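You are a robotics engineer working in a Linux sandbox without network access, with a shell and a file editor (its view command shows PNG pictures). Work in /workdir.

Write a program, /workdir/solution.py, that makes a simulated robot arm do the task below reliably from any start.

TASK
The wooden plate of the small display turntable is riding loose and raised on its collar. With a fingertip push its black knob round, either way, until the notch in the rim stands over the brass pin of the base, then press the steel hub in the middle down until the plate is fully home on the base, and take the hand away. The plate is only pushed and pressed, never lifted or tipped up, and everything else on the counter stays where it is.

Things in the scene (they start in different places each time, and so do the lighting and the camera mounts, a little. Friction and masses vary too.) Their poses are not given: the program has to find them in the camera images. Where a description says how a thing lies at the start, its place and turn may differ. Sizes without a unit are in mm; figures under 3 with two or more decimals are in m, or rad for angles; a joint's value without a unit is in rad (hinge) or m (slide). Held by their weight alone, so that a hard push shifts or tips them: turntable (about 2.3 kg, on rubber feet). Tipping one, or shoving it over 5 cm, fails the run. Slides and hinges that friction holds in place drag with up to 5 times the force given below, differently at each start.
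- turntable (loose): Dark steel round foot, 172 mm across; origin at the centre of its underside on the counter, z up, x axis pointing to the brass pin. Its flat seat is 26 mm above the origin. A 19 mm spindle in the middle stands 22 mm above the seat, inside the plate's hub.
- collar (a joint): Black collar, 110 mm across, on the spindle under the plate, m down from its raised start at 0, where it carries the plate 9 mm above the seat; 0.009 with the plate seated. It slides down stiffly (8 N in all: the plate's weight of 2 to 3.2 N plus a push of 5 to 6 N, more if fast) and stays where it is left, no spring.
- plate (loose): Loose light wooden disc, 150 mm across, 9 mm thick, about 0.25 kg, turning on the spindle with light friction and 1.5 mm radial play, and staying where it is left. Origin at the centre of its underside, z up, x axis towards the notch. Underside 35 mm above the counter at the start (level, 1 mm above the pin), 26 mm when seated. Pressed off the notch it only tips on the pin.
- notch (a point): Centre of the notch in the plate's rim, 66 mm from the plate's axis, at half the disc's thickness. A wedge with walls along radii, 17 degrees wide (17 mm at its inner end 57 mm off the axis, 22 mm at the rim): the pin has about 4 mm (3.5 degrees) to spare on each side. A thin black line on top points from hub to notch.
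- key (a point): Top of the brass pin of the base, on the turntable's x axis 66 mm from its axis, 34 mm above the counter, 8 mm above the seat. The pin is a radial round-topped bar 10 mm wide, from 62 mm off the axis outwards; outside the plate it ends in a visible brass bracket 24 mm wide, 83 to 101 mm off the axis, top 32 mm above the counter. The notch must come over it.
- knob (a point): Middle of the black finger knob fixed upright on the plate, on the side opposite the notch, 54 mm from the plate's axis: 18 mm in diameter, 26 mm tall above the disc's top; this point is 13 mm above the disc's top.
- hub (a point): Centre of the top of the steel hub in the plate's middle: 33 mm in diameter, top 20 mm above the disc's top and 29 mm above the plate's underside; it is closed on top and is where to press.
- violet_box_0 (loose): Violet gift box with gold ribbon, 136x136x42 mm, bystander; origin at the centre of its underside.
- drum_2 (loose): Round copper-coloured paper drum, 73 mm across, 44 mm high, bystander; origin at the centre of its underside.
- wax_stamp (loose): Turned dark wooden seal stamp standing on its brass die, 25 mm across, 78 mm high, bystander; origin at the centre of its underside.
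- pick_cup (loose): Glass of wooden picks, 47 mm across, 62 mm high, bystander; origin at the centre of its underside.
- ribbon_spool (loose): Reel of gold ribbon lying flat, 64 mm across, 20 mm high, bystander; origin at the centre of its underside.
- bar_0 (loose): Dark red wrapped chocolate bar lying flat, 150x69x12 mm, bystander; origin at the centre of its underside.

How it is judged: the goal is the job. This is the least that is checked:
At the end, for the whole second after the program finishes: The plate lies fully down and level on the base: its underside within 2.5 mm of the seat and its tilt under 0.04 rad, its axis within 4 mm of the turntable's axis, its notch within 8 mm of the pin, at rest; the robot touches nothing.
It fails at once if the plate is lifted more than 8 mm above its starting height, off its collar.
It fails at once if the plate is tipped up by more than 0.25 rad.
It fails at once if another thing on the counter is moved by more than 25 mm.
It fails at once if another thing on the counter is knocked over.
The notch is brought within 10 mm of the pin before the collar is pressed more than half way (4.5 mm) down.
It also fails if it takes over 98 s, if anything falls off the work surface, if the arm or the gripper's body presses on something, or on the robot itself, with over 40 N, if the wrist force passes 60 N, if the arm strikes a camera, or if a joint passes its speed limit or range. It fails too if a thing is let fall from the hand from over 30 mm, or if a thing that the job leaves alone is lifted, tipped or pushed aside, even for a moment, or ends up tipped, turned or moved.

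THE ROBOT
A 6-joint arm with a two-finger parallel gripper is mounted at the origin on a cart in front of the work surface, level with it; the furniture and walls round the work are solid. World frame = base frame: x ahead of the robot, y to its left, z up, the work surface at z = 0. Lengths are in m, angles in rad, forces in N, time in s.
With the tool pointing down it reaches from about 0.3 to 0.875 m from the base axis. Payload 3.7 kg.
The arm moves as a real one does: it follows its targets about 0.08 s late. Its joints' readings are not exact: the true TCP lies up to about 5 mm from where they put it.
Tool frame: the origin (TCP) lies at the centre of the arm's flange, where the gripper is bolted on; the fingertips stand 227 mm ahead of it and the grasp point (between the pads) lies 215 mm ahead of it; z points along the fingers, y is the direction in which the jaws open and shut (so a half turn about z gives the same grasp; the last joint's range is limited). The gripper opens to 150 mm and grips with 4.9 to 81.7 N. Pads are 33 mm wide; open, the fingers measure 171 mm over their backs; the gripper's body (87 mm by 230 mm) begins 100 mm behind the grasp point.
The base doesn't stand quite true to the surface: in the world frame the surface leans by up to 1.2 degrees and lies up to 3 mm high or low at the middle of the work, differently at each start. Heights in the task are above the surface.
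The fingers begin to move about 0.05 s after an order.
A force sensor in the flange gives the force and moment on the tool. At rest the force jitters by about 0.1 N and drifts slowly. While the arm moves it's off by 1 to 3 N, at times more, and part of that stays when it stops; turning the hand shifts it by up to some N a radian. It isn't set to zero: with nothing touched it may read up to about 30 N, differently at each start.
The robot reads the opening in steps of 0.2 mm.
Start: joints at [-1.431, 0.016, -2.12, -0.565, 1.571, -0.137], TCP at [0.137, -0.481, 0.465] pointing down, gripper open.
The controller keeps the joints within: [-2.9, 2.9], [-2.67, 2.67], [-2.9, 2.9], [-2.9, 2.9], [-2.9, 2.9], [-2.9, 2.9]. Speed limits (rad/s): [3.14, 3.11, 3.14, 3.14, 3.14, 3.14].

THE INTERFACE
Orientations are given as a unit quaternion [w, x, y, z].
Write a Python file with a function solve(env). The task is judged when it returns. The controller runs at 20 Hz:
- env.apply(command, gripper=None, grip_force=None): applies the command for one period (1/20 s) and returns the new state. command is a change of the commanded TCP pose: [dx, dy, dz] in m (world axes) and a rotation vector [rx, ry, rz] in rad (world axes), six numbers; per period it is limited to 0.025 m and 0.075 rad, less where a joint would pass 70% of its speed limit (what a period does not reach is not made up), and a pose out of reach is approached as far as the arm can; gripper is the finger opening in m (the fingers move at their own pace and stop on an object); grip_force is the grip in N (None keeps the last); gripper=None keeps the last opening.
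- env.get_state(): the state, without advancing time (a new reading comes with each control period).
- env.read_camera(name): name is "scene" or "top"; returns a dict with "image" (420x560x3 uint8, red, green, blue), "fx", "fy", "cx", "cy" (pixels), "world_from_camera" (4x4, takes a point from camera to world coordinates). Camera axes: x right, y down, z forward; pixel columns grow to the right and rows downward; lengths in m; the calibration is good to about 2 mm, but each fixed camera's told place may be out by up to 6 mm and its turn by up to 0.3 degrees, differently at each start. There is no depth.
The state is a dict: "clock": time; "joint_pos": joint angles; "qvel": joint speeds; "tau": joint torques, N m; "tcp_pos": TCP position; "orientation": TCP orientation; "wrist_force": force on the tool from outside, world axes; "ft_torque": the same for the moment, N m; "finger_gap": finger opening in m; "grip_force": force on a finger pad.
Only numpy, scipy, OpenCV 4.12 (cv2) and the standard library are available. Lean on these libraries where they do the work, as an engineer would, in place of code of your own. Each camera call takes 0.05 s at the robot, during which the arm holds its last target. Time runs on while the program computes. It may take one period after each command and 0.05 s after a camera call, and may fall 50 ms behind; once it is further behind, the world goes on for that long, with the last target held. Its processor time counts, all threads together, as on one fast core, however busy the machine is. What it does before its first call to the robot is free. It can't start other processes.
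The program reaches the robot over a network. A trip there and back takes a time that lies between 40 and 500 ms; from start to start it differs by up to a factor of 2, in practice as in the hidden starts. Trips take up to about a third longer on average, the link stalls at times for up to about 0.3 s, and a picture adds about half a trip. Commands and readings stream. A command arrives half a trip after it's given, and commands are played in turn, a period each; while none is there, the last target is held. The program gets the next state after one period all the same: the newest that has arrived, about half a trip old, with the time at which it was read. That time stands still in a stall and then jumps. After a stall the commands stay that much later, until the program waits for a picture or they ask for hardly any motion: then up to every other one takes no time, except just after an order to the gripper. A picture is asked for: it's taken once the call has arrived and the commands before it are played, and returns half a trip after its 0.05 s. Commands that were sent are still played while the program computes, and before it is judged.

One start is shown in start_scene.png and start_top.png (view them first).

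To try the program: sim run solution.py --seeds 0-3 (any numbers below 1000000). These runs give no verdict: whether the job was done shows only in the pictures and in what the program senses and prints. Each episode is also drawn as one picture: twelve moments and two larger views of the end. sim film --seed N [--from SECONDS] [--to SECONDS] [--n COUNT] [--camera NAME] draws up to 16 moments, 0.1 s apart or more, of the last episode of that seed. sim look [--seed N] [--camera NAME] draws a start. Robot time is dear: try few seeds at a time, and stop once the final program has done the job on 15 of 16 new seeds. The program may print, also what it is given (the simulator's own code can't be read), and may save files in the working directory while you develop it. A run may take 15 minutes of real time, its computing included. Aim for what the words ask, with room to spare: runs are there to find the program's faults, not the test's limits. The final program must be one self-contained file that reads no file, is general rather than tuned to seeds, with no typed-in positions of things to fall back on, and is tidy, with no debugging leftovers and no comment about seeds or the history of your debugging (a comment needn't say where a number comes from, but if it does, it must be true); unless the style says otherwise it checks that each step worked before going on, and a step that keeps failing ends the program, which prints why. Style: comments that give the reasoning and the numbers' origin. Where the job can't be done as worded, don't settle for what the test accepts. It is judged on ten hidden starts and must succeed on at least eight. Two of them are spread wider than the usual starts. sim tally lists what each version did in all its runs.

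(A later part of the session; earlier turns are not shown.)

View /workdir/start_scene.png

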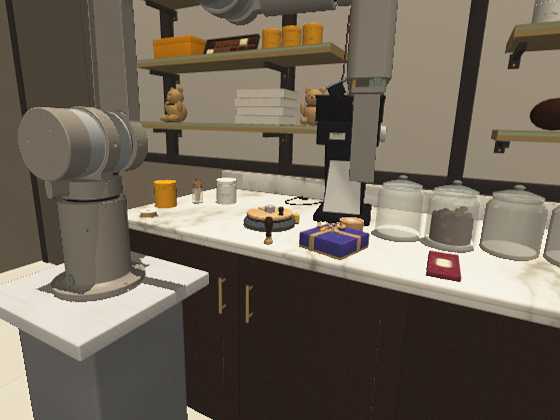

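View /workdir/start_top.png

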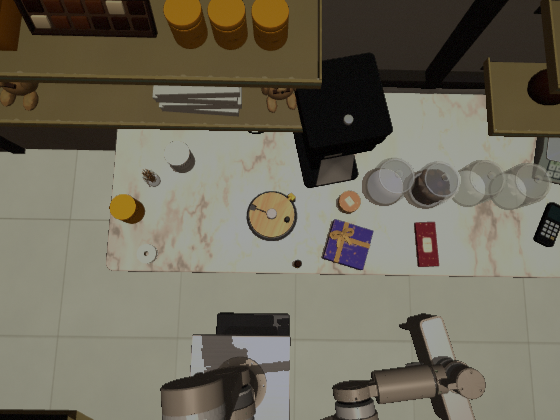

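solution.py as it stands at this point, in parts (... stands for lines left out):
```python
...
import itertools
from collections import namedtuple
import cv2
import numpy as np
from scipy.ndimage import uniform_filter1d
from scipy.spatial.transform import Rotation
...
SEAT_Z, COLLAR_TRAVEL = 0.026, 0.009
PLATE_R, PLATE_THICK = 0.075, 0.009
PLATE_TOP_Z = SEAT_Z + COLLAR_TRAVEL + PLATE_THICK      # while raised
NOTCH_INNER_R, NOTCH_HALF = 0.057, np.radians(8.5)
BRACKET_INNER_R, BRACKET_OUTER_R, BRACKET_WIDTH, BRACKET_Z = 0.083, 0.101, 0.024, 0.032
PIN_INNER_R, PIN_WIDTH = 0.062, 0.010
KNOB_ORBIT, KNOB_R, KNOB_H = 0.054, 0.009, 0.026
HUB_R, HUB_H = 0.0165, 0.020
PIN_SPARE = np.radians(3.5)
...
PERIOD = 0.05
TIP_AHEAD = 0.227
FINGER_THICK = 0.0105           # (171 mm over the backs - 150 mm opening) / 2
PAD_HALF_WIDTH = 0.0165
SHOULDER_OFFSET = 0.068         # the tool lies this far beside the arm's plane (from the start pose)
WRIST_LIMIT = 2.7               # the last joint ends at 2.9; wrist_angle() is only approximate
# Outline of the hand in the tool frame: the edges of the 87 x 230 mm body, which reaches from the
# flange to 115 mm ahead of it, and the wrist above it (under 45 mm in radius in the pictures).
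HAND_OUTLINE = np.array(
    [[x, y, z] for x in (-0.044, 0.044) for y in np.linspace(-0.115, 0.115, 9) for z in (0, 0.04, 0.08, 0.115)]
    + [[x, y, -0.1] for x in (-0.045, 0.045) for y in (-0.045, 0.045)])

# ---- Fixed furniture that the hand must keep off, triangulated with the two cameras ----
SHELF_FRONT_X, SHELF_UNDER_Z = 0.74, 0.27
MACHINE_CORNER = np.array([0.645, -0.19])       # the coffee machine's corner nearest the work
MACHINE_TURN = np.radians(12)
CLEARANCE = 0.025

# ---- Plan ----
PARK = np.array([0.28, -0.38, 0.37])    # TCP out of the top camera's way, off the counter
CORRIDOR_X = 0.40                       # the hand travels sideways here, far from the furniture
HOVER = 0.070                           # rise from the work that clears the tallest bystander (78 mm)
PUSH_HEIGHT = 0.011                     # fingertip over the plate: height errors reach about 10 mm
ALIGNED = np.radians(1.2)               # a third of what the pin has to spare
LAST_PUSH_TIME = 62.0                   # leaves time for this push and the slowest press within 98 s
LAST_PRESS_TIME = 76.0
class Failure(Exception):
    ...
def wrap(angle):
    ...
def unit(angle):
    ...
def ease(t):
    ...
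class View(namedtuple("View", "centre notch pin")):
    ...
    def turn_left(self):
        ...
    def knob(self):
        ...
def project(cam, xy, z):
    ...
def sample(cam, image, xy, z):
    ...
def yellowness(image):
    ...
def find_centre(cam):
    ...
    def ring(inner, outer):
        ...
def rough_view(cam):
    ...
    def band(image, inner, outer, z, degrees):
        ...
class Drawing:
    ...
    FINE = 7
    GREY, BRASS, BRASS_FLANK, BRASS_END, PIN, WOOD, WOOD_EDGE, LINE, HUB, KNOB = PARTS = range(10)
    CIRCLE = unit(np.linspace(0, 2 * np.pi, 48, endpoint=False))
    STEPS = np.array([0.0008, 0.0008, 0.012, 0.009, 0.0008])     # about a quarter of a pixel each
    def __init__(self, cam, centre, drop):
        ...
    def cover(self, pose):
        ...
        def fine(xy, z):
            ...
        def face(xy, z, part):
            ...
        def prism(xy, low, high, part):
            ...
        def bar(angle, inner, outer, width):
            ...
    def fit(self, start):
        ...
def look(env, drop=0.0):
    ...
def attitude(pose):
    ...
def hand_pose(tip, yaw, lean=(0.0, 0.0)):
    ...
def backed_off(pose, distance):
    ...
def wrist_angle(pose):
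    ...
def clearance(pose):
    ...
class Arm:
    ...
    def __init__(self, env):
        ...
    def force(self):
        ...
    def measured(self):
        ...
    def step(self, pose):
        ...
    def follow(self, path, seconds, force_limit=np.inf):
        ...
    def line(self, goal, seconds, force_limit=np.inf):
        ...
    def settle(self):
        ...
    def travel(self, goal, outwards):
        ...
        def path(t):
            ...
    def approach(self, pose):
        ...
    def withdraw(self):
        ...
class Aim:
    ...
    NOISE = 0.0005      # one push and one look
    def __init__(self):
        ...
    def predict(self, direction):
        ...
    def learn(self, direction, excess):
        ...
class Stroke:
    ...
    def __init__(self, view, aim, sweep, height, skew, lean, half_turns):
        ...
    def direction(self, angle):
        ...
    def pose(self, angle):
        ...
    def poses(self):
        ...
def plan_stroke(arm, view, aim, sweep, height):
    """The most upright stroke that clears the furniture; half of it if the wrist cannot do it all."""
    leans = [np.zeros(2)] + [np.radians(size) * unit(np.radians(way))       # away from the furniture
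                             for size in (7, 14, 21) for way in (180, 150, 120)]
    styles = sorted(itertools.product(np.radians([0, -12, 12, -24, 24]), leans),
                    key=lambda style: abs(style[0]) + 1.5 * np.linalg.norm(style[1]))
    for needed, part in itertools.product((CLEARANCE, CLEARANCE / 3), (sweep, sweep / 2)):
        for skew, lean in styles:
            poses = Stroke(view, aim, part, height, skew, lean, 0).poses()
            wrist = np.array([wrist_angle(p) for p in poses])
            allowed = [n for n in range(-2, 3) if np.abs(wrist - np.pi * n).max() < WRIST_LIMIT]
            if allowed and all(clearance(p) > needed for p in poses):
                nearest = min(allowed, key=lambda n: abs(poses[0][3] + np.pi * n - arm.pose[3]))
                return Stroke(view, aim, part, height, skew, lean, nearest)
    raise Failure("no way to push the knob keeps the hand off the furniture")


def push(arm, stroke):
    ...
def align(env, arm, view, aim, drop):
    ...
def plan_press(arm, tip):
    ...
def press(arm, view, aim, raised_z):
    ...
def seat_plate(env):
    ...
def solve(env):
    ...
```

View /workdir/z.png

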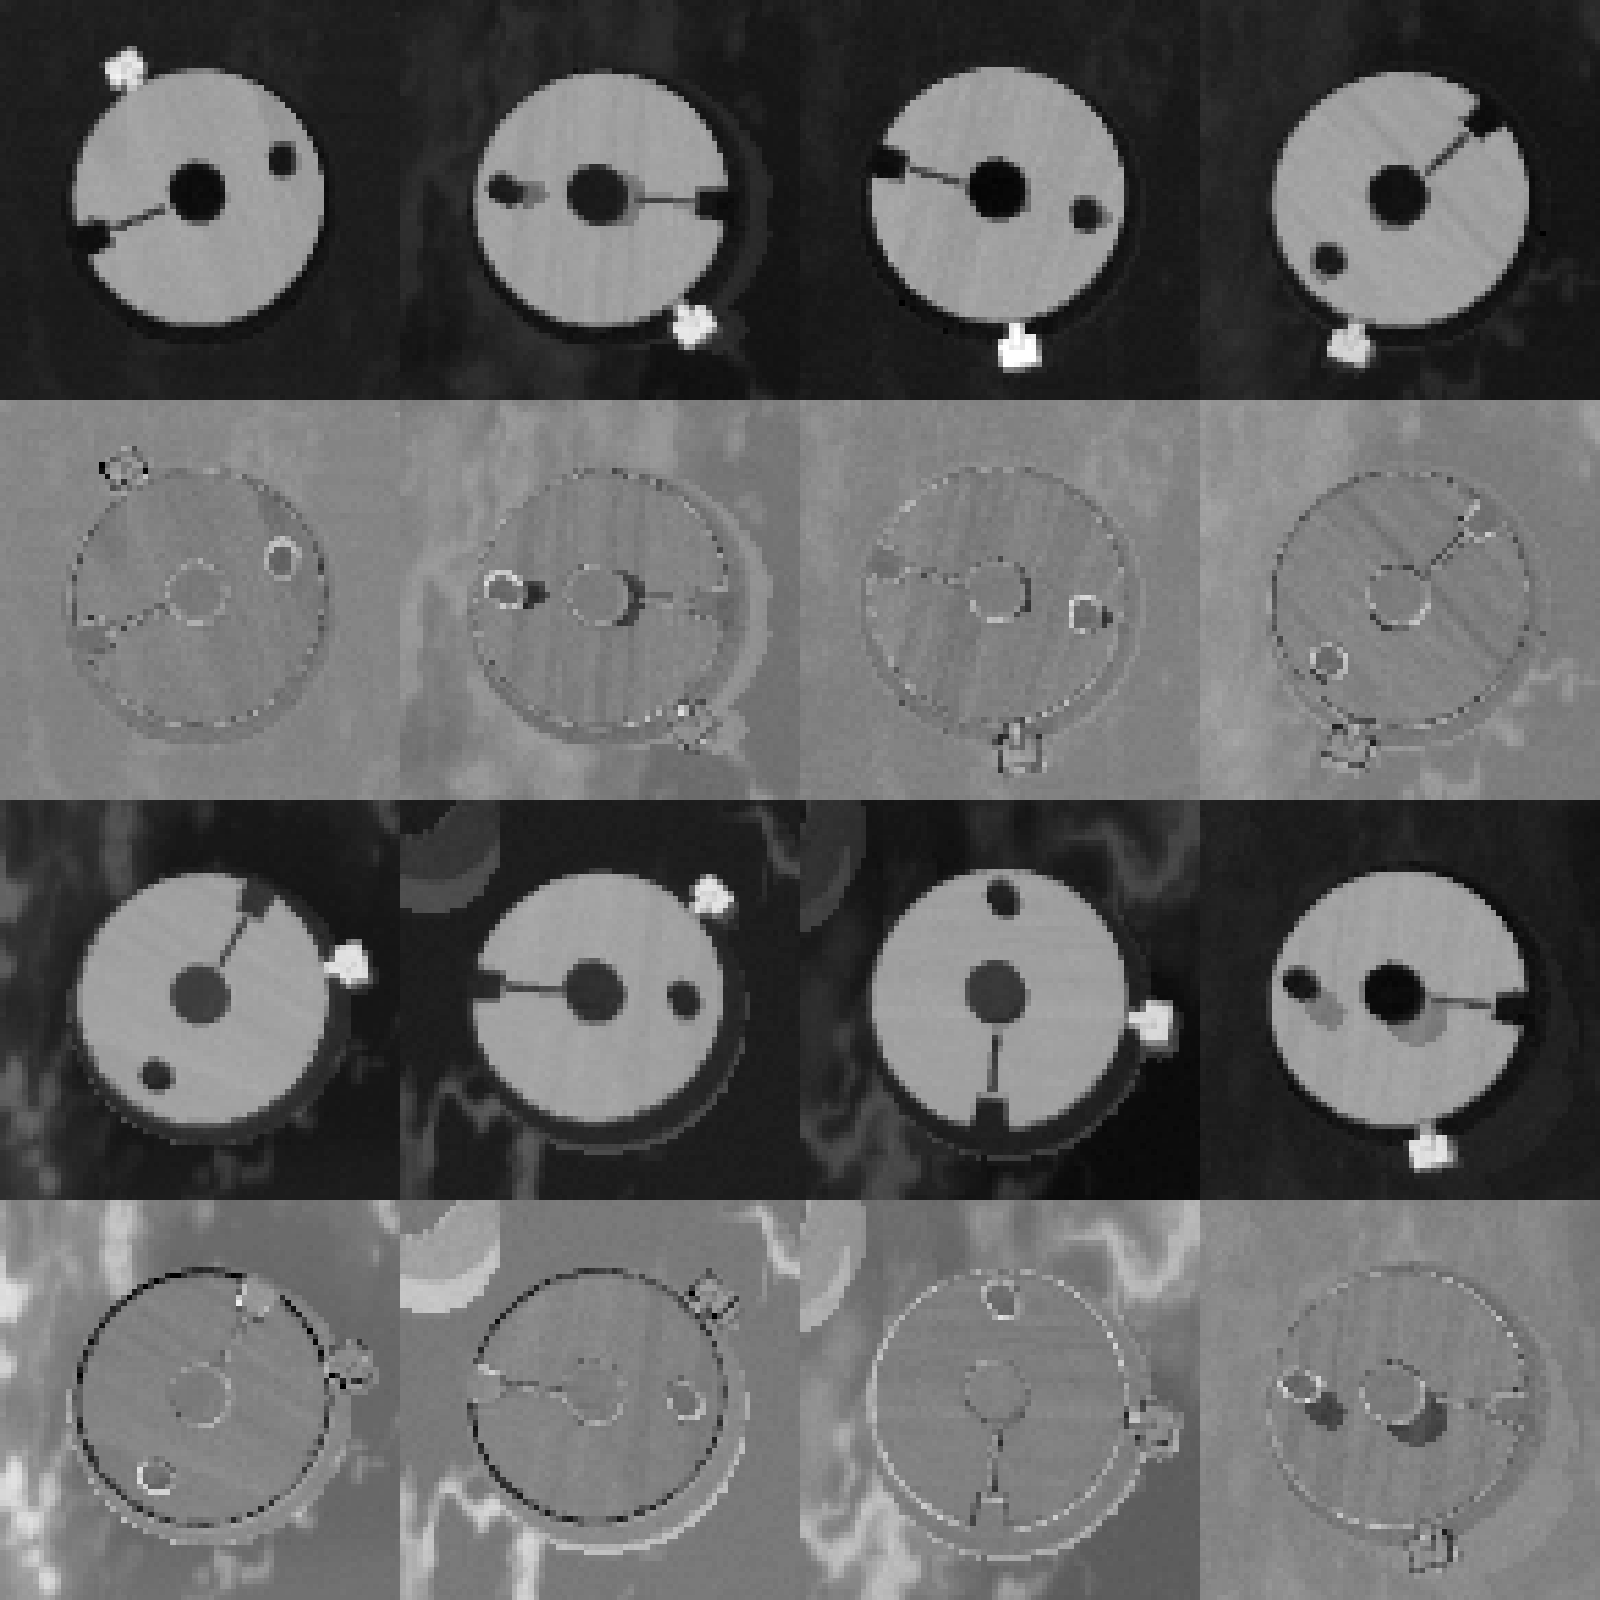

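```bash
cd /workdir; cat > t3.py <<'E'
import time,collections,types
from solution import *
import solution as S
rng=np.random.default_rng(0)
for name,lo,hi in(('usual',[.46,-.11],[.63,.15]),('wide',[.43,-.16],[.67,.22])):
  C=collections.Counter();T=[];mins=[]
  for i in range(250):
    c=rng.uniform(lo,hi)
    if np.hypot(*(c-[.645,-.2]))<.125: continue
    v=View(c,rng.uniform(-3.2,3.2),rng.uniform(-3.2,3.2));arm=types.SimpleNamespace(pose=np.r_[PARK,-1.29,0,0])
    t=time.process_time()
    try:
        s=plan_stroke(arm,v,Aim(),v.turn_left,PUSH_HEIGHT);T.append(time.process_time()-t)
        C[(round(abs(np.degrees(s.skew))),round(np.degrees(np.linalg.norm(s.lean))))]+=1
        m=min(clearance(p) for p in s.poses());mins.append(m)
        if m<.025:print('tight',c,m)
        plan_press(arm,np.r_[c,.077])
    except Failure as f: print(c,f,time.process_time()-t)
  print(name,sorted(C.items()),np.mean(T),max(T))
E
OMP_NUM_THREADS=1 python3 t3.py
python3 - <<'E'
import pickle,glob,numpy as np,cv2
from solution import project
P=[pickle.load(open(f,'rb')) for f in sorted(glob.glob('/workdir/d/p_*'))]
o=[]
for p in P:
  row=[]
  for n,box in(('top',(200,90,400,220)),('scene',(200,70,400,200+40))):
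    c=p[n];im=cv2.resize(c['image'][:,:,::-1],None,fx=3,fy=3);im=(255*(im/255)**.6).astype(np.uint8)
    pts=[([.74,y],.27) for y in(-.1,0,.1,.2)]+[([.645,-.19],z) for z in(0,.1,.2,.3,.41)]+[([.645+.1*np.cos(.21),-.19+.1*np.sin(.21)],z) for z in(0,.41)]+[([.645+.15*np.sin(.21),-.19-.15*np.cos(.21)],z) for z in(0,.41)]
    for xy,z in pts: cv2.circle(im,tuple(((project(c,np.array(xy),z)+.5)*3).astype(int).tolist()),3,(0,0,255),-1)
    row.append(im[70*3:240*3,200*3:400*3])
  o.append(np.hstack(row))
cv2.imwrite('/workdir/z.png',np.vstack(o[:3]))
E
```

View /workdir/z.png

```text
tight [ 0.62065419 -0.06773187] 0.01995011015109614
tight [ 0.59895632 -0.07783663] 0.013891477097242902
usual [((0, 0), 131), ((0, 7), 25), ((0, 14), 32), ((0, 21), 25), ((12, 0), 7), ((12, 7), 1), ((12, 21), 12), ((24, 7), 4), ((24, 21), 7)] 0.006726549008196727 0.09004476399999994
[0.66296273 0.09344745] no way to push the knob keeps the hand off the furniture 0.07278788400000025
tight [0.65102144 0.18303487] 0.013120902039032822
tight [ 0.6262764  -0.06642521] 0.011184468073828403
[0.66256173 0.17174279] no way to push the knob keeps the hand off the furniture 0.10851040500000009
[ 0.64613447 -0.06438512] no way to push the knob keeps the hand off the furniture 0.04951030699999981
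[ 0.66272148 -0.05908622] no way to press the hub keeps the hand off the furniture 0.01763501000000023
tight [0.66908468 0.1144436 ] 0.015209353927130853
tight [0.6659895  0.20544774] 0.01645700554072682
tight [ 0.59293371 -0.07715369] 0.00898292639530876
tight [0.64526551 0.13205295] 0.018469431996394836
tight [6.53306989e-01 2.77873773e-04] 0.011497082763877398
[0.66799144 0.04886728] no way to push the knob keeps the hand off the furniture 0.08613912000000035
wide [((0, 0), 128), ((0, 7), 14), ((0, 14), 12), ((0, 21), 23), ((12, 0), 10), ((12, 7), 2), ((12, 14), 1), ((12, 21), 8), ((24, 0), 2), ((24, 7), 1), ((24, 14), 1), ((24, 21), 12)] 0.008466854607476645 0.12648688600000035
```

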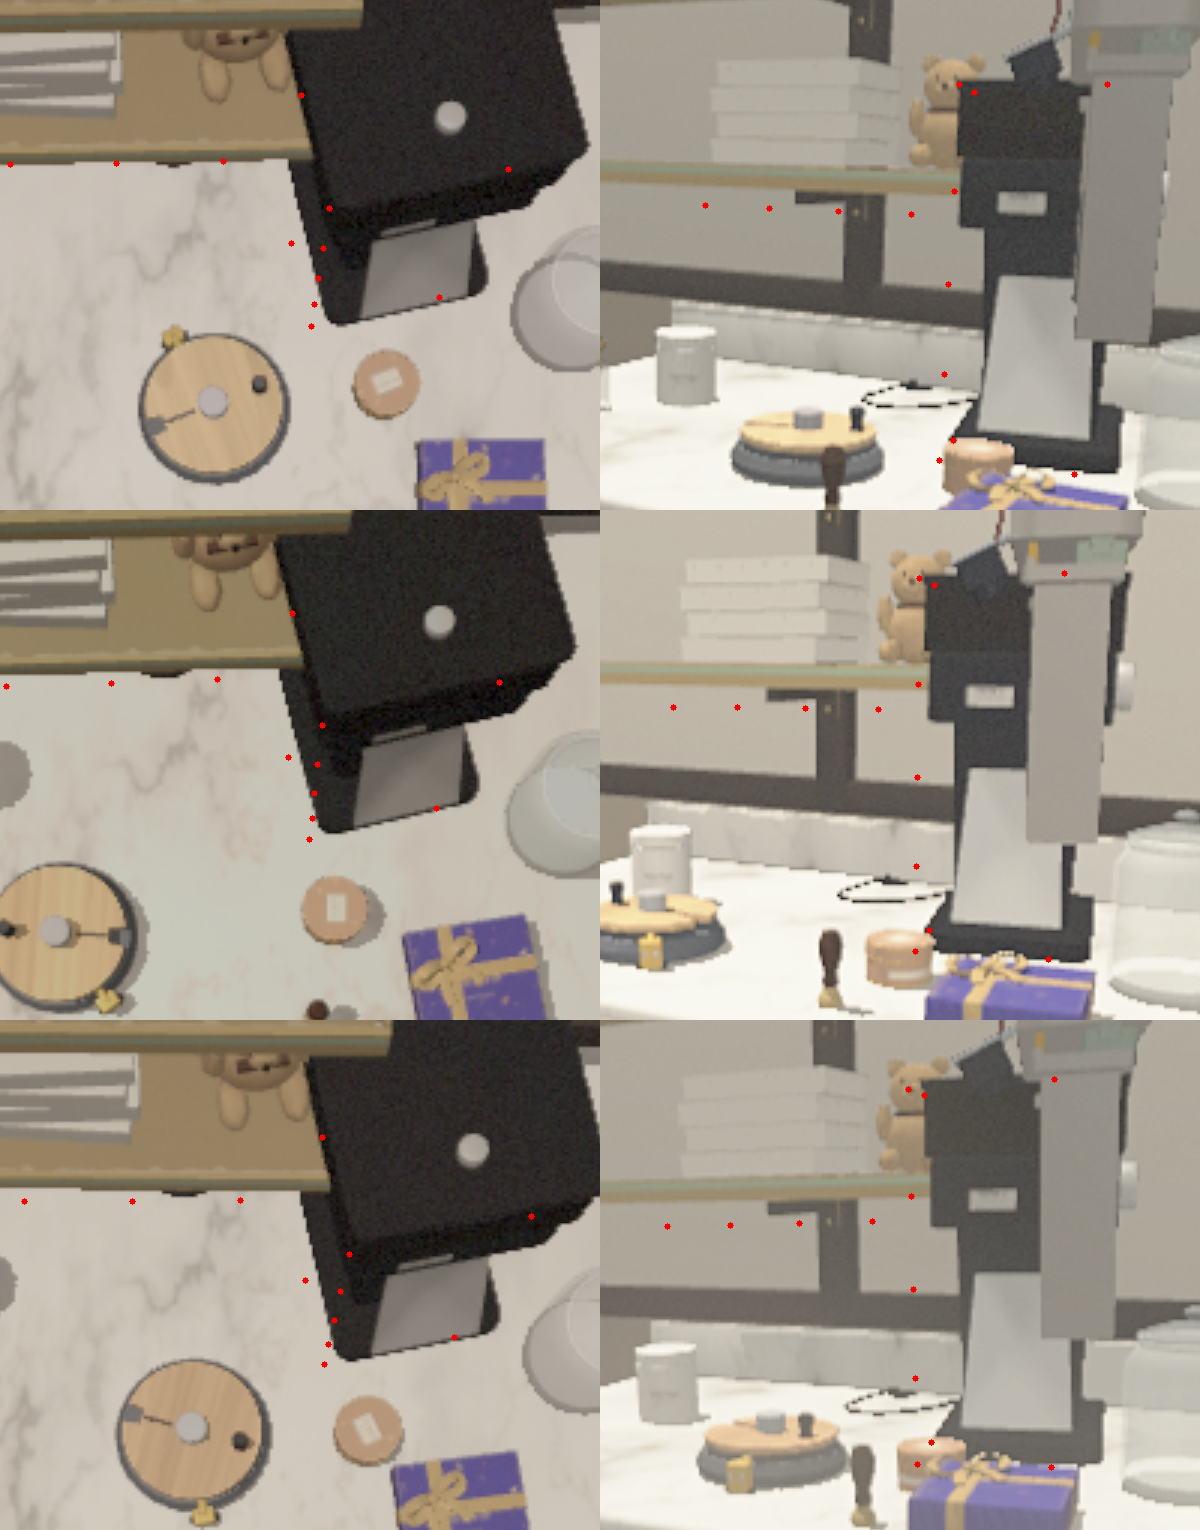

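```bash
cd /workdir; sed -i 's/SHELF_FRONT_X, SHELF_UNDER_Z = 0.74, 0.27/SHELF_FRONT_X, SHELF_UNDER_Z = 0.735, 0.29/; s/for size in (7, 14, 21) for way/for size in (7, 14, 21, 28) for way/; /self.dbg = /d' solution.py
cat > wrap_tail.py <<'E'

_solve=solve
def solve(env):
    import pickle
    log=[];pics=[];G=globals();_step=Arm.step;_ps=plan_stroke;_look=look;_learn=Aim.learn;_press=press
    def step(self,pose):
        _step(self,pose);log.append((pose.copy(),self.state,self.force))
    def ps(*a):
        s=_ps(*a);print('   stroke',np.degrees([s.first,s.last,s.skew,*s.lean]).round(1),s.half_turns,'clr',round(min(clearance(p) for p in s.poses()),3));return s
    def lk(env,drop=0.):
        v=_look(env,drop);print('   view',(v.centre*1e3).round(1),np.degrees([v.notch,v.pin]).round(2));return v
    def learn(self,d,e):
        _learn(self,d,e);print('   excess',round(e*1e3,2),(self.mean*1e3).round(1))
    def pr(arm,*a):
        n=len(log);r=_press(arm,*a);F=np.array([l[2] for l in log[n:]]);print('   hub felt at',round((r[0]-.227-.064)*1e3,1),'Fmax',F[F[:,2].argmax()].round(1));return r
    Arm.step=step;G['plan_stroke']=ps;G['look']=lk;Aim.learn=learn;G['press']=pr
    pics+=[env.read_camera('top'),env.read_camera('scene')]
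    _solve(env)
    pics+=[env.read_camera('top'),env.read_camera('scene')]
    pickle.dump((log,pics),open('d/r_%d.pkl'%int(abs(pics[0]['world_from_camera'][0][3])*1e7),'wb'))
E
cat > show.py <<'E'
import pickle,glob,os,sys
from solution import *
fs=sorted(glob.glob('d/r_*'),key=os.path.getmtime)[-int(sys.argv[1]):]
rows=[]
for f in fs:
    log,pics=pickle.load(open(f,'rb'));c=find_centre(pics[0]);row=[]
    for i in(0,2,1,3):
        u,v=project(pics[i],c,.035).astype(int);row.append(cv2.resize(pics[i]['image'][v-36:v+36,u-36:u+36,::-1],(360,360),interpolation=cv2.INTER_CUBIC))
    g=np.full((360,500,3),255,np.uint8);t=np.array([l[1]['clock'] for l in log]);F=np.array([l[2] for l in log]);z=np.array([l[1]['tcp_pos'][2] for l in log])
    for y,col in((F[:,2],(255,0,0)),(np.hypot(F[:,0],F[:,1]),(0,0,255)),((z-.27)*500,(0,160,0))):
        cv2.polylines(g,[np.c_[t/t[-1]*499,320-y*6].astype(np.int32)],False,col)
    for k in range(0,60,10):cv2.line(g,(0,320-6*k),(15,320-6*k),(0,0,0))
    rows.append(np.hstack(row+[g]))
cv2.imwrite('z.png',np.vstack(rows))
E
cat solution.py wrap_tail.py > dev.py; sim run dev.py --seeds 0-1; python3 show.py 2
```

View /workdir/z.png

```text
seed 0: ran (39.57 s, 0.33 s of it while the program computed)
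  peaks (forces smoothed over 0.04 s; joint_speed as a share of its limit): {'wrist_N': 27.33, 'joint_speed': 0.56}
  printed:
       view [563.1 -44.6] [ 74.69 187.84]
    notch +113.2 degrees from the pin
       stroke [-127.3   -0.9    0.    -7.    12.1] 0 clr 0.033
       view [563.5 -43.1] [174.92 188.77]
       excess -2.42 [-0.  -2.2 -0.2]
    12.8 s: pushed, notch +13.8 degrees from the pin
       stroke [-12.9   8.8   0.   -7.   12.1] 0 clr 0.027
       view [563.3 -43. ] [188.05 188.84]
       excess -0.58 [ 2.  -2.3 -0.2]
    21.7 s: pushed, notch +0.8 degrees from the pin
       hub felt at 2.1 Fmax [-11.9   3.1  24.5]
       view [563.3 -42.9] [188.12 188.93]
    37.2 s: hub pressed 9.1 mm down, notch +0.8 degrees from the pin
    done: the plate is home and the hand is parked
seed 1: ran (55.5 s, 0.39 s of it while the program computed)
  peaks (forces smoothed over 0.04 s; joint_speed as a share of its limit): {'wrist_N': 31.03, 'joint_speed': 0.34}
  printed:
       view [517.5  23.1] [312.78 159.65]
    notch -153.1 degrees from the pin
       stroke [154.8 -11.6 -12.    0.    0. ] 0 clr 0.07
       view [516.6  22.2] [177.09 158.98]
    17.4 s: pushed (blocked), notch -18.1 degrees from the pin
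       stroke [ 19.1 -12.3   0.    0.    0. ] 0 clr 0.094
       view [516.5  22. ] [171.95 158.84]
       excess -3.83 [ 0.7  3.4 -0.3]
    27.2 s: pushed, notch -13.1 degrees from the pin
       stroke [ -0.2 -21.2   0.    0.    0. ] 0 clr 0.079
       view [516.5  21.9] [158.2  158.68]
       excess 0.67 [-1.6  3.8 -0.3]
    36.7 s: pushed, notch +0.5 degrees from the pin
       hub felt at -1.5 Fmax [-14.    0.4  28.7]
       view [516.5  21.8] [157.95 158.66]
    53.0 s: hub pressed 8.9 mm down, notch +0.7 degrees from the pin
    done: the plate is home and the hand is parked
seed 0 drawn, picture: /workdir/pics/film_7_0.png
seed 1 drawn, picture: /workdir/pics/film_7_1.png
2 run
```

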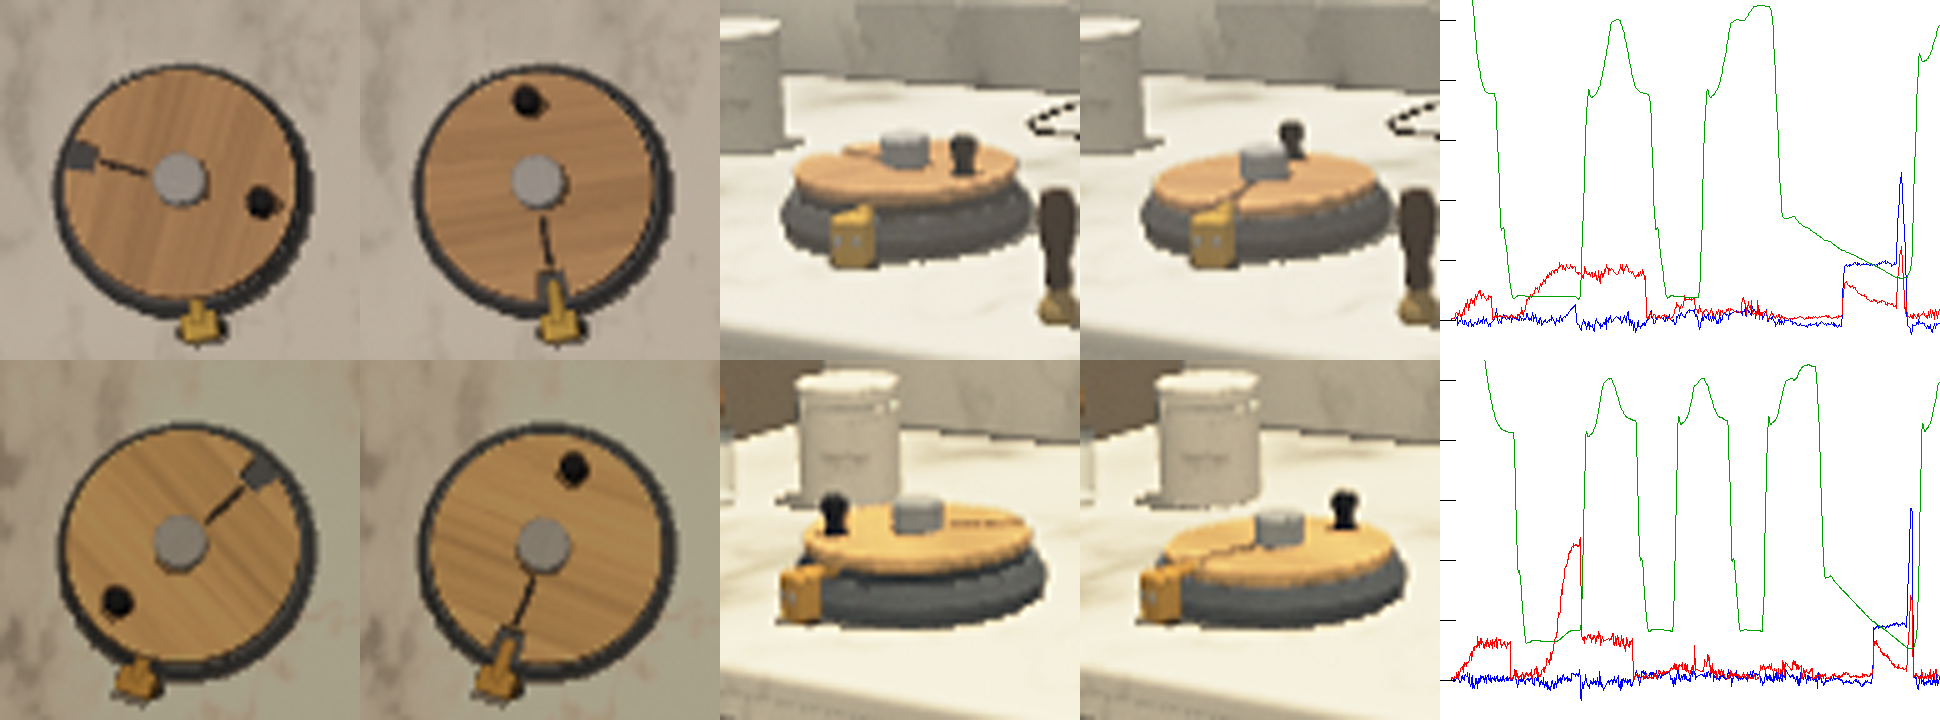

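```bash
cd /workdir; cat > a2.py <<'E'
import pickle,sys
from solution import *
np.set_printoptions(suppress=True,linewidth=200)
log,pics=pickle.load(open(sys.argv[1],'rb'));c=np.array(eval(sys.argv[2]))
for i,(p,s,F) in enumerate(log):
    if float(sys.argv[3])<s['clock']<float(sys.argv[4]) and i%3==0:
        R=Rotation.from_quat(s['orientation'],scalar_first=True);tip=s['tcp_pos']+R.apply([0,0,.227]);d=tip[:2]-c;a=np.arctan2(d[1],d[0])
        print(round(s['clock'],2),'ang %.1f r %.1f z %.1f'%(np.degrees(a),np.hypot(*d)*1e3,tip[2]*1e3),'Fr,Ft,Fz',np.r_[F[:2]@unit(a),F[:2]@unit(a+np.pi/2),F[2]].round(1),F.round(1),s['ft_torque'].round(2),s['joint_pos'].round(2),(p[:3]*1e3).round(0))
E
python3 a2.py d/r_3643712.pkl '[.5175,.0231]' 6 16; sim film --seed 1 --from 8 --to 14 --n 12
```

```text
6.14 ang -175.9 r 84.9 z 128.5 Fr,Ft,Fz [ 5.  -4.  -0.1] [-5.3  3.7 -0.1] [-0.02  0.02  0.07] [-0.12  0.12 -2.49 -1.04  1.57 -2.61] [442.  24. 353.]
6.28 ang -178.3 r 80.6 z 127.7 Fr,Ft,Fz [ 5.4 -3.7  0.2] [-5.5  3.5  0.2] [-0.01  0.01  0.07] [-0.11  0.13 -2.48 -1.04  1.57 -2.6 ] [445.  27. 353.]
6.44 ang 179.2 r 76.1 z 126.9 Fr,Ft,Fz [ 5.  -3.8  0.2] [-4.9  3.8  0.2] [-0.    0.04  0.07] [-0.1   0.14 -2.47 -1.04  1.57 -2.59] [448.  28. 353.]
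6.59 ang 177.4 r 72.6 z 126.5 Fr,Ft,Fz [ 4.6 -3.3 -0. ] [-4.5  3.5 -0. ] [-0.02  0.01  0.05] [-0.09  0.15 -2.46 -1.04  1.57 -2.59] [451.  29. 352.]
6.73 ang 176.0 r 69.7 z 126.2 Fr,Ft,Fz [ 5.4 -2.8  0.4] [-5.2  3.2  0.4] [-0.01  0.04  0.07] [-0.09  0.16 -2.45 -1.04  1.57 -2.58] [453.  30. 352.]
6.89 ang 174.8 r 67.0 z 126.2 Fr,Ft,Fz [ 5.2 -3.   0.1] [-4.9  3.5  0.1] [-0.01  0.03  0.07] [-0.09  0.16 -2.45 -1.04  1.57 -2.58] [454.  30. 352.]
7.02 ang 174.1 r 65.5 z 125.9 Fr,Ft,Fz [ 4.5 -3.   0.4] [-4.2  3.5  0.4] [-0.01  0.02  0.06] [-0.09  0.17 -2.44 -1.04  1.57 -2.58] [456.  30. 352.]
7.18 ang 173.6 r 63.8 z 125.7 Fr,Ft,Fz [ 5.7 -2.6 -0.1] [-5.3  3.2 -0.1] [-0.01  0.03  0.08] [-0.08  0.17 -2.44 -1.04  1.57 -2.58] [456.  31. 352.]
7.33 ang 173.3 r 62.7 z 125.6 Fr,Ft,Fz [ 5.7 -2.6  0.3] [-5.3  3.3  0.3] [0.   0.03 0.07] [-0.08  0.17 -2.43 -1.04  1.57 -2.58] [457.  31. 352.]
7.48 ang 173.1 r 61.8 z 125.6 Fr,Ft,Fz [ 5.9 -2.7  0.4] [-5.6  3.4  0.4] [-0.02  0.01  0.06] [-0.08  0.18 -2.43 -1.03  1.57 -2.58] [457.  31. 352.]
7.61 ang 173.1 r 61.4 z 125.5 Fr,Ft,Fz [ 0.  -0.1 -0.1] [ 0.   0.1 -0.1] [-0.01  0.02  0.08] [-0.08  0.18 -2.43 -1.03  1.57 -2.58] [457.  31. 342.]
7.76 ang 173.0 r 61.3 z 125.5 Fr,Ft,Fz [-0.4  0.3  0.5] [ 0.4 -0.3  0.5] [0.01 0.03 0.08] [-0.08  0.18 -2.43 -1.03  1.57 -2.58] [457.  31. 323.]
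7.94 ang 172.9 r 59.4 z 116.9 Fr,Ft,Fz [-1.5  0.2  1.7] [ 1.5 -0.4  1.7] [0.   0.04 0.07] [-0.08  0.21 -2.44 -1.08  1.57 -2.58] [457.  31. 308.]
8.09 ang 173.0 r 60.8 z 96.2 Fr,Ft,Fz [-0.7 -0.3  0.1] [0.7 0.2 0.1] [-0.01  0.02  0.08] [-0.08  0.28 -2.47 -1.17  1.57 -2.58] [457.  31. 306.]
8.24 ang 173.0 r 62.4 z 80.6 Fr,Ft,Fz [-0.1 -0.7 -1.2] [ 0.2  0.7 -1.2] [-0.02  0.02  0.05] [-0.08  0.33 -2.48 -1.23  1.57 -2.58] [457.  31. 302.]
8.38 ang 173.0 r 61.2 z 79.4 Fr,Ft,Fz [-0.4 -0.1  0.6] [0.4 0.  0.6] [-0.01  0.03  0.09] [-0.08  0.34 -2.48 -1.25  1.57 -2.58] [457.  31. 297.]
8.54 ang 173.0 r 60.3 z 77.1 Fr,Ft,Fz [-0.3 -0.4 -0. ] [ 0.4  0.4 -0. ] [0.   0.04 0.07] [-0.08  0.35 -2.49 -1.27  1.57 -2.58] [457.  31. 290.]
8.69 ang 173.0 r 61.0 z 70.5 Fr,Ft,Fz [-0.4 -0.  -0.2] [ 0.4 -0.  -0.2] [-0.03  0.04  0.06] [-0.08  0.37 -2.49 -1.29  1.57 -2.58] [457.  31. 285.]
8.84 ang 173.0 r 61.3 z 63.8 Fr,Ft,Fz [-0.8  0.2  0.5] [ 0.8 -0.3  0.5] [0.01 0.04 0.06] [-0.08  0.4  -2.5  -1.32  1.57 -2.58] [457.  31. 282.]
8.99 ang 173.0 r 61.5 z 58.4 Fr,Ft,Fz [-0.6 -0.5 -0.5] [ 0.7  0.5 -0.5] [-0.02  0.03  0.06] [-0.08  0.42 -2.5  -1.35  1.57 -2.58] [457.  31. 282.]
9.12 ang 173.0 r 61.5 z 55.7 Fr,Ft,Fz [-0.6  0.1 -0.1] [ 0.5 -0.2 -0.1] [-0.    0.02  0.07] [-0.08  0.43 -2.5  -1.36  1.57 -2.58] [457.  32. 282.]
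9.27 ang 173.0 r 61.4 z 55.3 Fr,Ft,Fz [-1.  -0.2  0.1] [1.  0.  0.1] [0.   0.03 0.06] [-0.08  0.43 -2.51 -1.36  1.57 -2.57] [457.  34. 282.]
9.43 ang 172.1 r 61.6 z 55.3 Fr,Ft,Fz [-0.9 -0.  -0.1] [ 0.9 -0.1 -0.1] [-0.    0.02  0.06] [-0.08  0.43 -2.51 -1.36  1.57 -2.55] [458.  36. 282.]
9.59 ang 170.2 r 61.5 z 55.6 Fr,Ft,Fz [-0.7 -0.7  0.2] [0.8 0.6 0.2] [-0.01  0.04  0.06] [-0.08  0.43 -2.5  -1.36  1.57 -2.52] [459.  39. 282.]
9.75 ang 167.5 r 60.9 z 56.1 Fr,Ft,Fz [-0.4 -0.5  0.7] [0.5 0.4 0.7] [0.01 0.04 0.05] [-0.07  0.43 -2.5  -1.36  1.57 -2.47] [460.  43. 282.]
9.87 ang 165.1 r 60.9 z 56.2 Fr,Ft,Fz [-0.8 -0.1 -0.5] [ 0.8 -0.1 -0.5] [-0.01  0.03  0.08] [-0.07  0.43 -2.5  -1.36  1.57 -2.42] [461.  47. 282.]
10.01 ang 161.7 r 60.9 z 56.1 Fr,Ft,Fz [-1.  -0.7 -0.3] [ 1.2  0.4 -0.3] [-0.03  0.04  0.07] [-0.06  0.43 -2.5  -1.36  1.57 -2.35] [464.  52. 282.]
10.19 ang 156.6 r 60.9 z 56.1 Fr,Ft,Fz [-1.1 -1.9  0.3] [1.8 1.3 0.3] [-0.02  0.03  0.05] [-0.05  0.43 -2.49 -1.35  1.57 -2.25] [467.  57. 282.]
10.34 ang 151.8 r 60.9 z 56.1 Fr,Ft,Fz [-1.3 -1.3 -0.1] [ 1.8  0.5 -0.1] [0.01 0.03 0.07] [-0.04  0.44 -2.48 -1.35  1.57 -2.16] [470.  62. 282.]
10.47 ang 147.5 r 61.0 z 56.1 Fr,Ft,Fz [-0.8 -0.9  0.2] [1.2 0.3 0.2] [-0.22  0.21  0.03] [-0.03  0.44 -2.47 -1.34  1.57 -2.07] [474.  66. 282.]
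10.63 ang 141.6 r 60.9 z 56.0 Fr,Ft,Fz [-0.6 -0.6 -0.8] [ 0.9  0.1 -0.8] [-0.29  0.23  0.04] [-0.02  0.44 -2.46 -1.33  1.57 -1.96] [480.  71. 282.]
10.79 ang 135.3 r 61.0 z 56.0 Fr,Ft,Fz [ 0.  -1.5 -0. ] [ 1.   1.1 -0. ] [-0.24  0.21  0.03] [-0.01  0.45 -2.44 -1.32  1.57 -1.84] [485.  75. 282.]
10.94 ang 128.9 r 61.0 z 55.9 Fr,Ft,Fz [ 0.4 -1.9 -0.2] [ 1.3  1.5 -0.2] [-0.19  0.24  0.03] [ 0.    0.45 -2.43 -1.31  1.57 -1.72] [492.  79. 282.]
11.09 ang 122.3 r 61.0 z 55.9 Fr,Ft,Fz [ 0.5 -1.1 -0.7] [ 0.7  1.  -0.7] [-0.14  0.27  0.04] [ 0.01  0.46 -2.41 -1.3   1.57 -1.59] [499.  81. 282.]
11.22 ang 116.2 r 61.1 z 55.8 Fr,Ft,Fz [ 0.8 -1.8 -1. ] [ 1.3  1.5 -1. ] [-0.07  0.27  0.04] [ 0.02  0.47 -2.39 -1.29  1.57 -1.48] [506.  83. 282.]
11.38 ang 108.7 r 61.1 z 55.8 Fr,Ft,Fz [ 1.6 -3.2 -0.3] [ 2.5  2.5 -0.3] [0.02 0.26 0.04] [ 0.03  0.47 -2.37 -1.27  1.57 -1.34] [514.  84. 282.]
11.54 ang 101.1 r 61.1 z 55.8 Fr,Ft,Fz [ 2.1 -2.1 -0.9] [ 1.7  2.5 -0.9] [0.03 0.28 0.04] [ 0.03  0.48 -2.34 -1.25  1.57 -1.21] [522.  84. 282.]
11.69 ang 93.9 r 61.2 z 55.8 Fr,Ft,Fz [ 2.4 -2.5 -1.8] [ 2.4  2.6 -1.8] [0.11 0.27 0.03] [ 0.03  0.49 -2.32 -1.24  1.57 -1.08] [529.  83. 282.]
11.84 ang 86.7 r 61.5 z 55.7 Fr,Ft,Fz [ 2.1 -2.8 -0.3] [ 2.9  1.9 -0.3] [0.21 0.29 0.02] [ 0.03  0.5  -2.29 -1.22  1.57 -0.95] [537.  81. 282.]
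11.95 ang 81.6 r 62.1 z 55.8 Fr,Ft,Fz [ 2.8 -3.6 -0.4] [ 3.9  2.3 -0.4] [0.1  0.25 0.  ] [ 0.03  0.51 -2.28 -1.21  1.57 -0.86] [544.  78. 282.]
12.14 ang 72.7 r 62.4 z 55.8 Fr,Ft,Fz [ 5.6 -2.7 -1.5] [ 4.2  4.5 -1.5] [0.5  0.23 0.01] [ 0.03  0.52 -2.25 -1.2   1.57 -0.71] [550.  75. 282.]
12.29 ang 65.8 r 62.8 z 55.8 Fr,Ft,Fz [ 6.7 -2.5 -0.2] [ 5.   5.1 -0.2] [0.81 0.14 0.03] [ 0.02  0.52 -2.23 -1.18  1.57 -0.59] [556.  71. 282.]
12.44 ang 59.1 r 63.1 z 56.0 Fr,Ft,Fz [ 7.7 -2.  -0.1] [ 5.7  5.6 -0.1] [ 1.08 -0.04  0.02] [ 0.01  0.53 -2.21 -1.17  1.57 -0.48] [561.  66. 282.]
12.59 ang 52.7 r 63.6 z 56.3 Fr,Ft,Fz [11.2 -1.  -0.5] [ 7.6  8.3 -0.5] [ 1.41 -0.3   0.04] [ 0.01  0.54 -2.19 -1.16  1.57 -0.37] [565.  61. 282.]
12.74 ang 46.5 r 64.0 z 56.6 Fr,Ft,Fz [11.2 -0.6  0.4] [8.2 7.7 0.4] [ 1.69 -0.65  0.04] [-0.    0.54 -2.18 -1.16  1.58 -0.27] [569.  56. 282.]
12.89 ang 40.6 r 64.5 z 57.0 Fr,Ft,Fz [14.3 -0.6 -0.6] [11.3  8.8 -0.6] [ 1.92 -1.02  0.05] [-0.01  0.55 -2.17 -1.15  1.58 -0.17] [572.  52. 282.]
13.01 ang 36.2 r 64.8 z 57.3 Fr,Ft,Fz [14.2 -0.5  0.7] [11.8  7.9  0.7] [ 2.06 -1.33  0.06] [-0.01  0.55 -2.16 -1.14  1.58 -0.1 ] [574.  47. 282.]
13.18 ang 30.2 r 65.2 z 57.8 Fr,Ft,Fz [16.9  1.6  0.1] [13.8  9.8  0.1] [ 2.19 -1.81  0.08] [-0.02  0.55 -2.15 -1.14  1.58  0.  ] [575.  43. 282.]
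13.34 ang 25.2 r 65.6 z 58.2 Fr,Ft,Fz [18.7  1.3  0.2] [16.4  9.1  0.2] [ 2.24 -2.22  0.07] [-0.03  0.55 -2.14 -1.14  1.58  0.08] [577.  39. 282.]
13.48 ang 21.2 r 65.9 z 58.6 Fr,Ft,Fz [19.2  2.3  0.5] [17.1  9.1  0.5] [ 2.19 -2.55  0.1 ] [-0.04  0.56 -2.14 -1.13  1.58  0.15] [577.  36. 282.]
13.64 ang 17.3 r 66.2 z 58.9 Fr,Ft,Fz [20.4  2.5 -0. ] [18.8  8.5 -0. ] [ 2.13 -2.87  0.07] [-0.05  0.56 -2.13 -1.13  1.58  0.21] [578.  33. 282.]
13.78 ang 14.4 r 66.4 z 59.2 Fr,Ft,Fz [21.   2.8 -0. ] [19.7  8.  -0. ] [ 2.04 -3.08  0.08] [-0.05  0.56 -2.13 -1.13  1.58  0.26] [578.  31. 282.]
13.93 ang 12.1 r 66.5 z 59.4 Fr,Ft,Fz [21.3  3.6 -0. ] [20.  8. -0.] [ 1.97 -3.27  0.09] [-0.06  0.56 -2.13 -1.13  1.58  0.29] [578.  31. 282.]
14.09 ang 10.1 r 66.6 z 59.6 Fr,Ft,Fz [21.9  3.9  1. ] [20.9  7.6  1. ] [ 1.91 -3.41  0.09] [-0.06  0.56 -2.13 -1.13  1.58  0.33] [578.  31. 282.]
14.21 ang 9.6 r 66.7 z 59.7 Fr,Ft,Fz [22.2  3.9  1. ] [21.2  7.5  1. ] [ 1.88 -3.45  0.08] [-0.06  0.56 -2.13 -1.13  1.58  0.33] [578.  31. 282.]
14.39 ang 9.5 r 66.7 z 59.7 Fr,Ft,Fz [22.3  3.8  0.7] [21.3  7.4  0.7] [ 1.87 -3.47  0.09] [-0.06  0.56 -2.13 -1.13  1.58  0.33] [578.  31. 282.]
14.54 ang 9.5 r 66.7 z 59.7 Fr,Ft,Fz [22.2  3.8  1. ] [21.3  7.5  1. ] [ 1.87 -3.46  0.08] [-0.06  0.56 -2.13 -1.13  1.58  0.33] [578.  31. 282.]
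14.69 ang 9.5 r 66.7 z 59.7 Fr,Ft,Fz [22.1  3.6  0.6] [21.2  7.2  0.6] [ 1.86 -3.46  0.11] [-0.06  0.56 -2.13 -1.13  1.58  0.33] [578.  31. 290.]
14.82 ang 9.6 r 66.7 z 59.7 Fr,Ft,Fz [22.8  3.5  1.7] [21.9  7.2  1.7] [ 1.86 -3.65  0.11] [-0.06  0.56 -2.13 -1.13  1.58  0.33] [578.  31. 310.]
14.97 ang 9.5 r 63.4 z 62.2 Fr,Ft,Fz [13.1  0.5 -3.4] [12.9  2.7 -3.4] [ 0.92 -1.34  0.06] [-0.06  0.55 -2.13 -1.11  1.57  0.33] [578.  31. 332.]
15.14 ang 8.4 r 60.3 z 80.5 Fr,Ft,Fz [ 6.5 -2.4 -0.6] [ 6.8 -1.4 -0.6] [ 0.    0.02 -0.  ] [-0.06  0.5  -2.12 -1.04  1.57  0.33] [578.  31. 348.]
15.29 ang 8.0 r 61.4 z 103.8 Fr,Ft,Fz [ 6.  -1.2 -0.5] [ 6.1 -0.4 -0.5] [0.03 0.   0.  ] [-0.06  0.44 -2.1  -0.97  1.57  0.33] [578.  31. 352.]
15.43 ang 7.9 r 62.0 z 120.7 Fr,Ft,Fz [ 6.7 -2.   1. ] [ 6.9 -1.1  1. ] [0.03 0.02 0.02] [-0.06  0.41 -2.08 -0.92  1.57  0.33] [569.  31. 352.]
15.53 ang 7.7 r 62.1 z 125.9 Fr,Ft,Fz [ 6.8 -1.7 -0.1] [ 6.9 -0.7 -0.1] [0.01 0.01 0.  ] [-0.06  0.39 -2.08 -0.91  1.57  0.33] [553.  29. 352.]
15.71 ang 7.9 r 55.0 z 124.3 Fr,Ft,Fz [ 6.8 -1.7 -0.8] [ 7.  -0.8 -0.8] [ 0.03 -0.04  0.01] [-0.07  0.39 -2.1  -0.91  1.57  0.33] [530.  23. 352.]
15.89 ang 8.7 r 35.8 z 124.5 Fr,Ft,Fz [ 6.8 -1.7 -1.2] [ 7.  -0.6 -1.2] [ 0.02  0.   -0.02] [-0.07  0.35 -2.15 -0.93  1.57  0.33] [503.  11. 353.]
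picture: /workdir/pics/part_0_1.png
```

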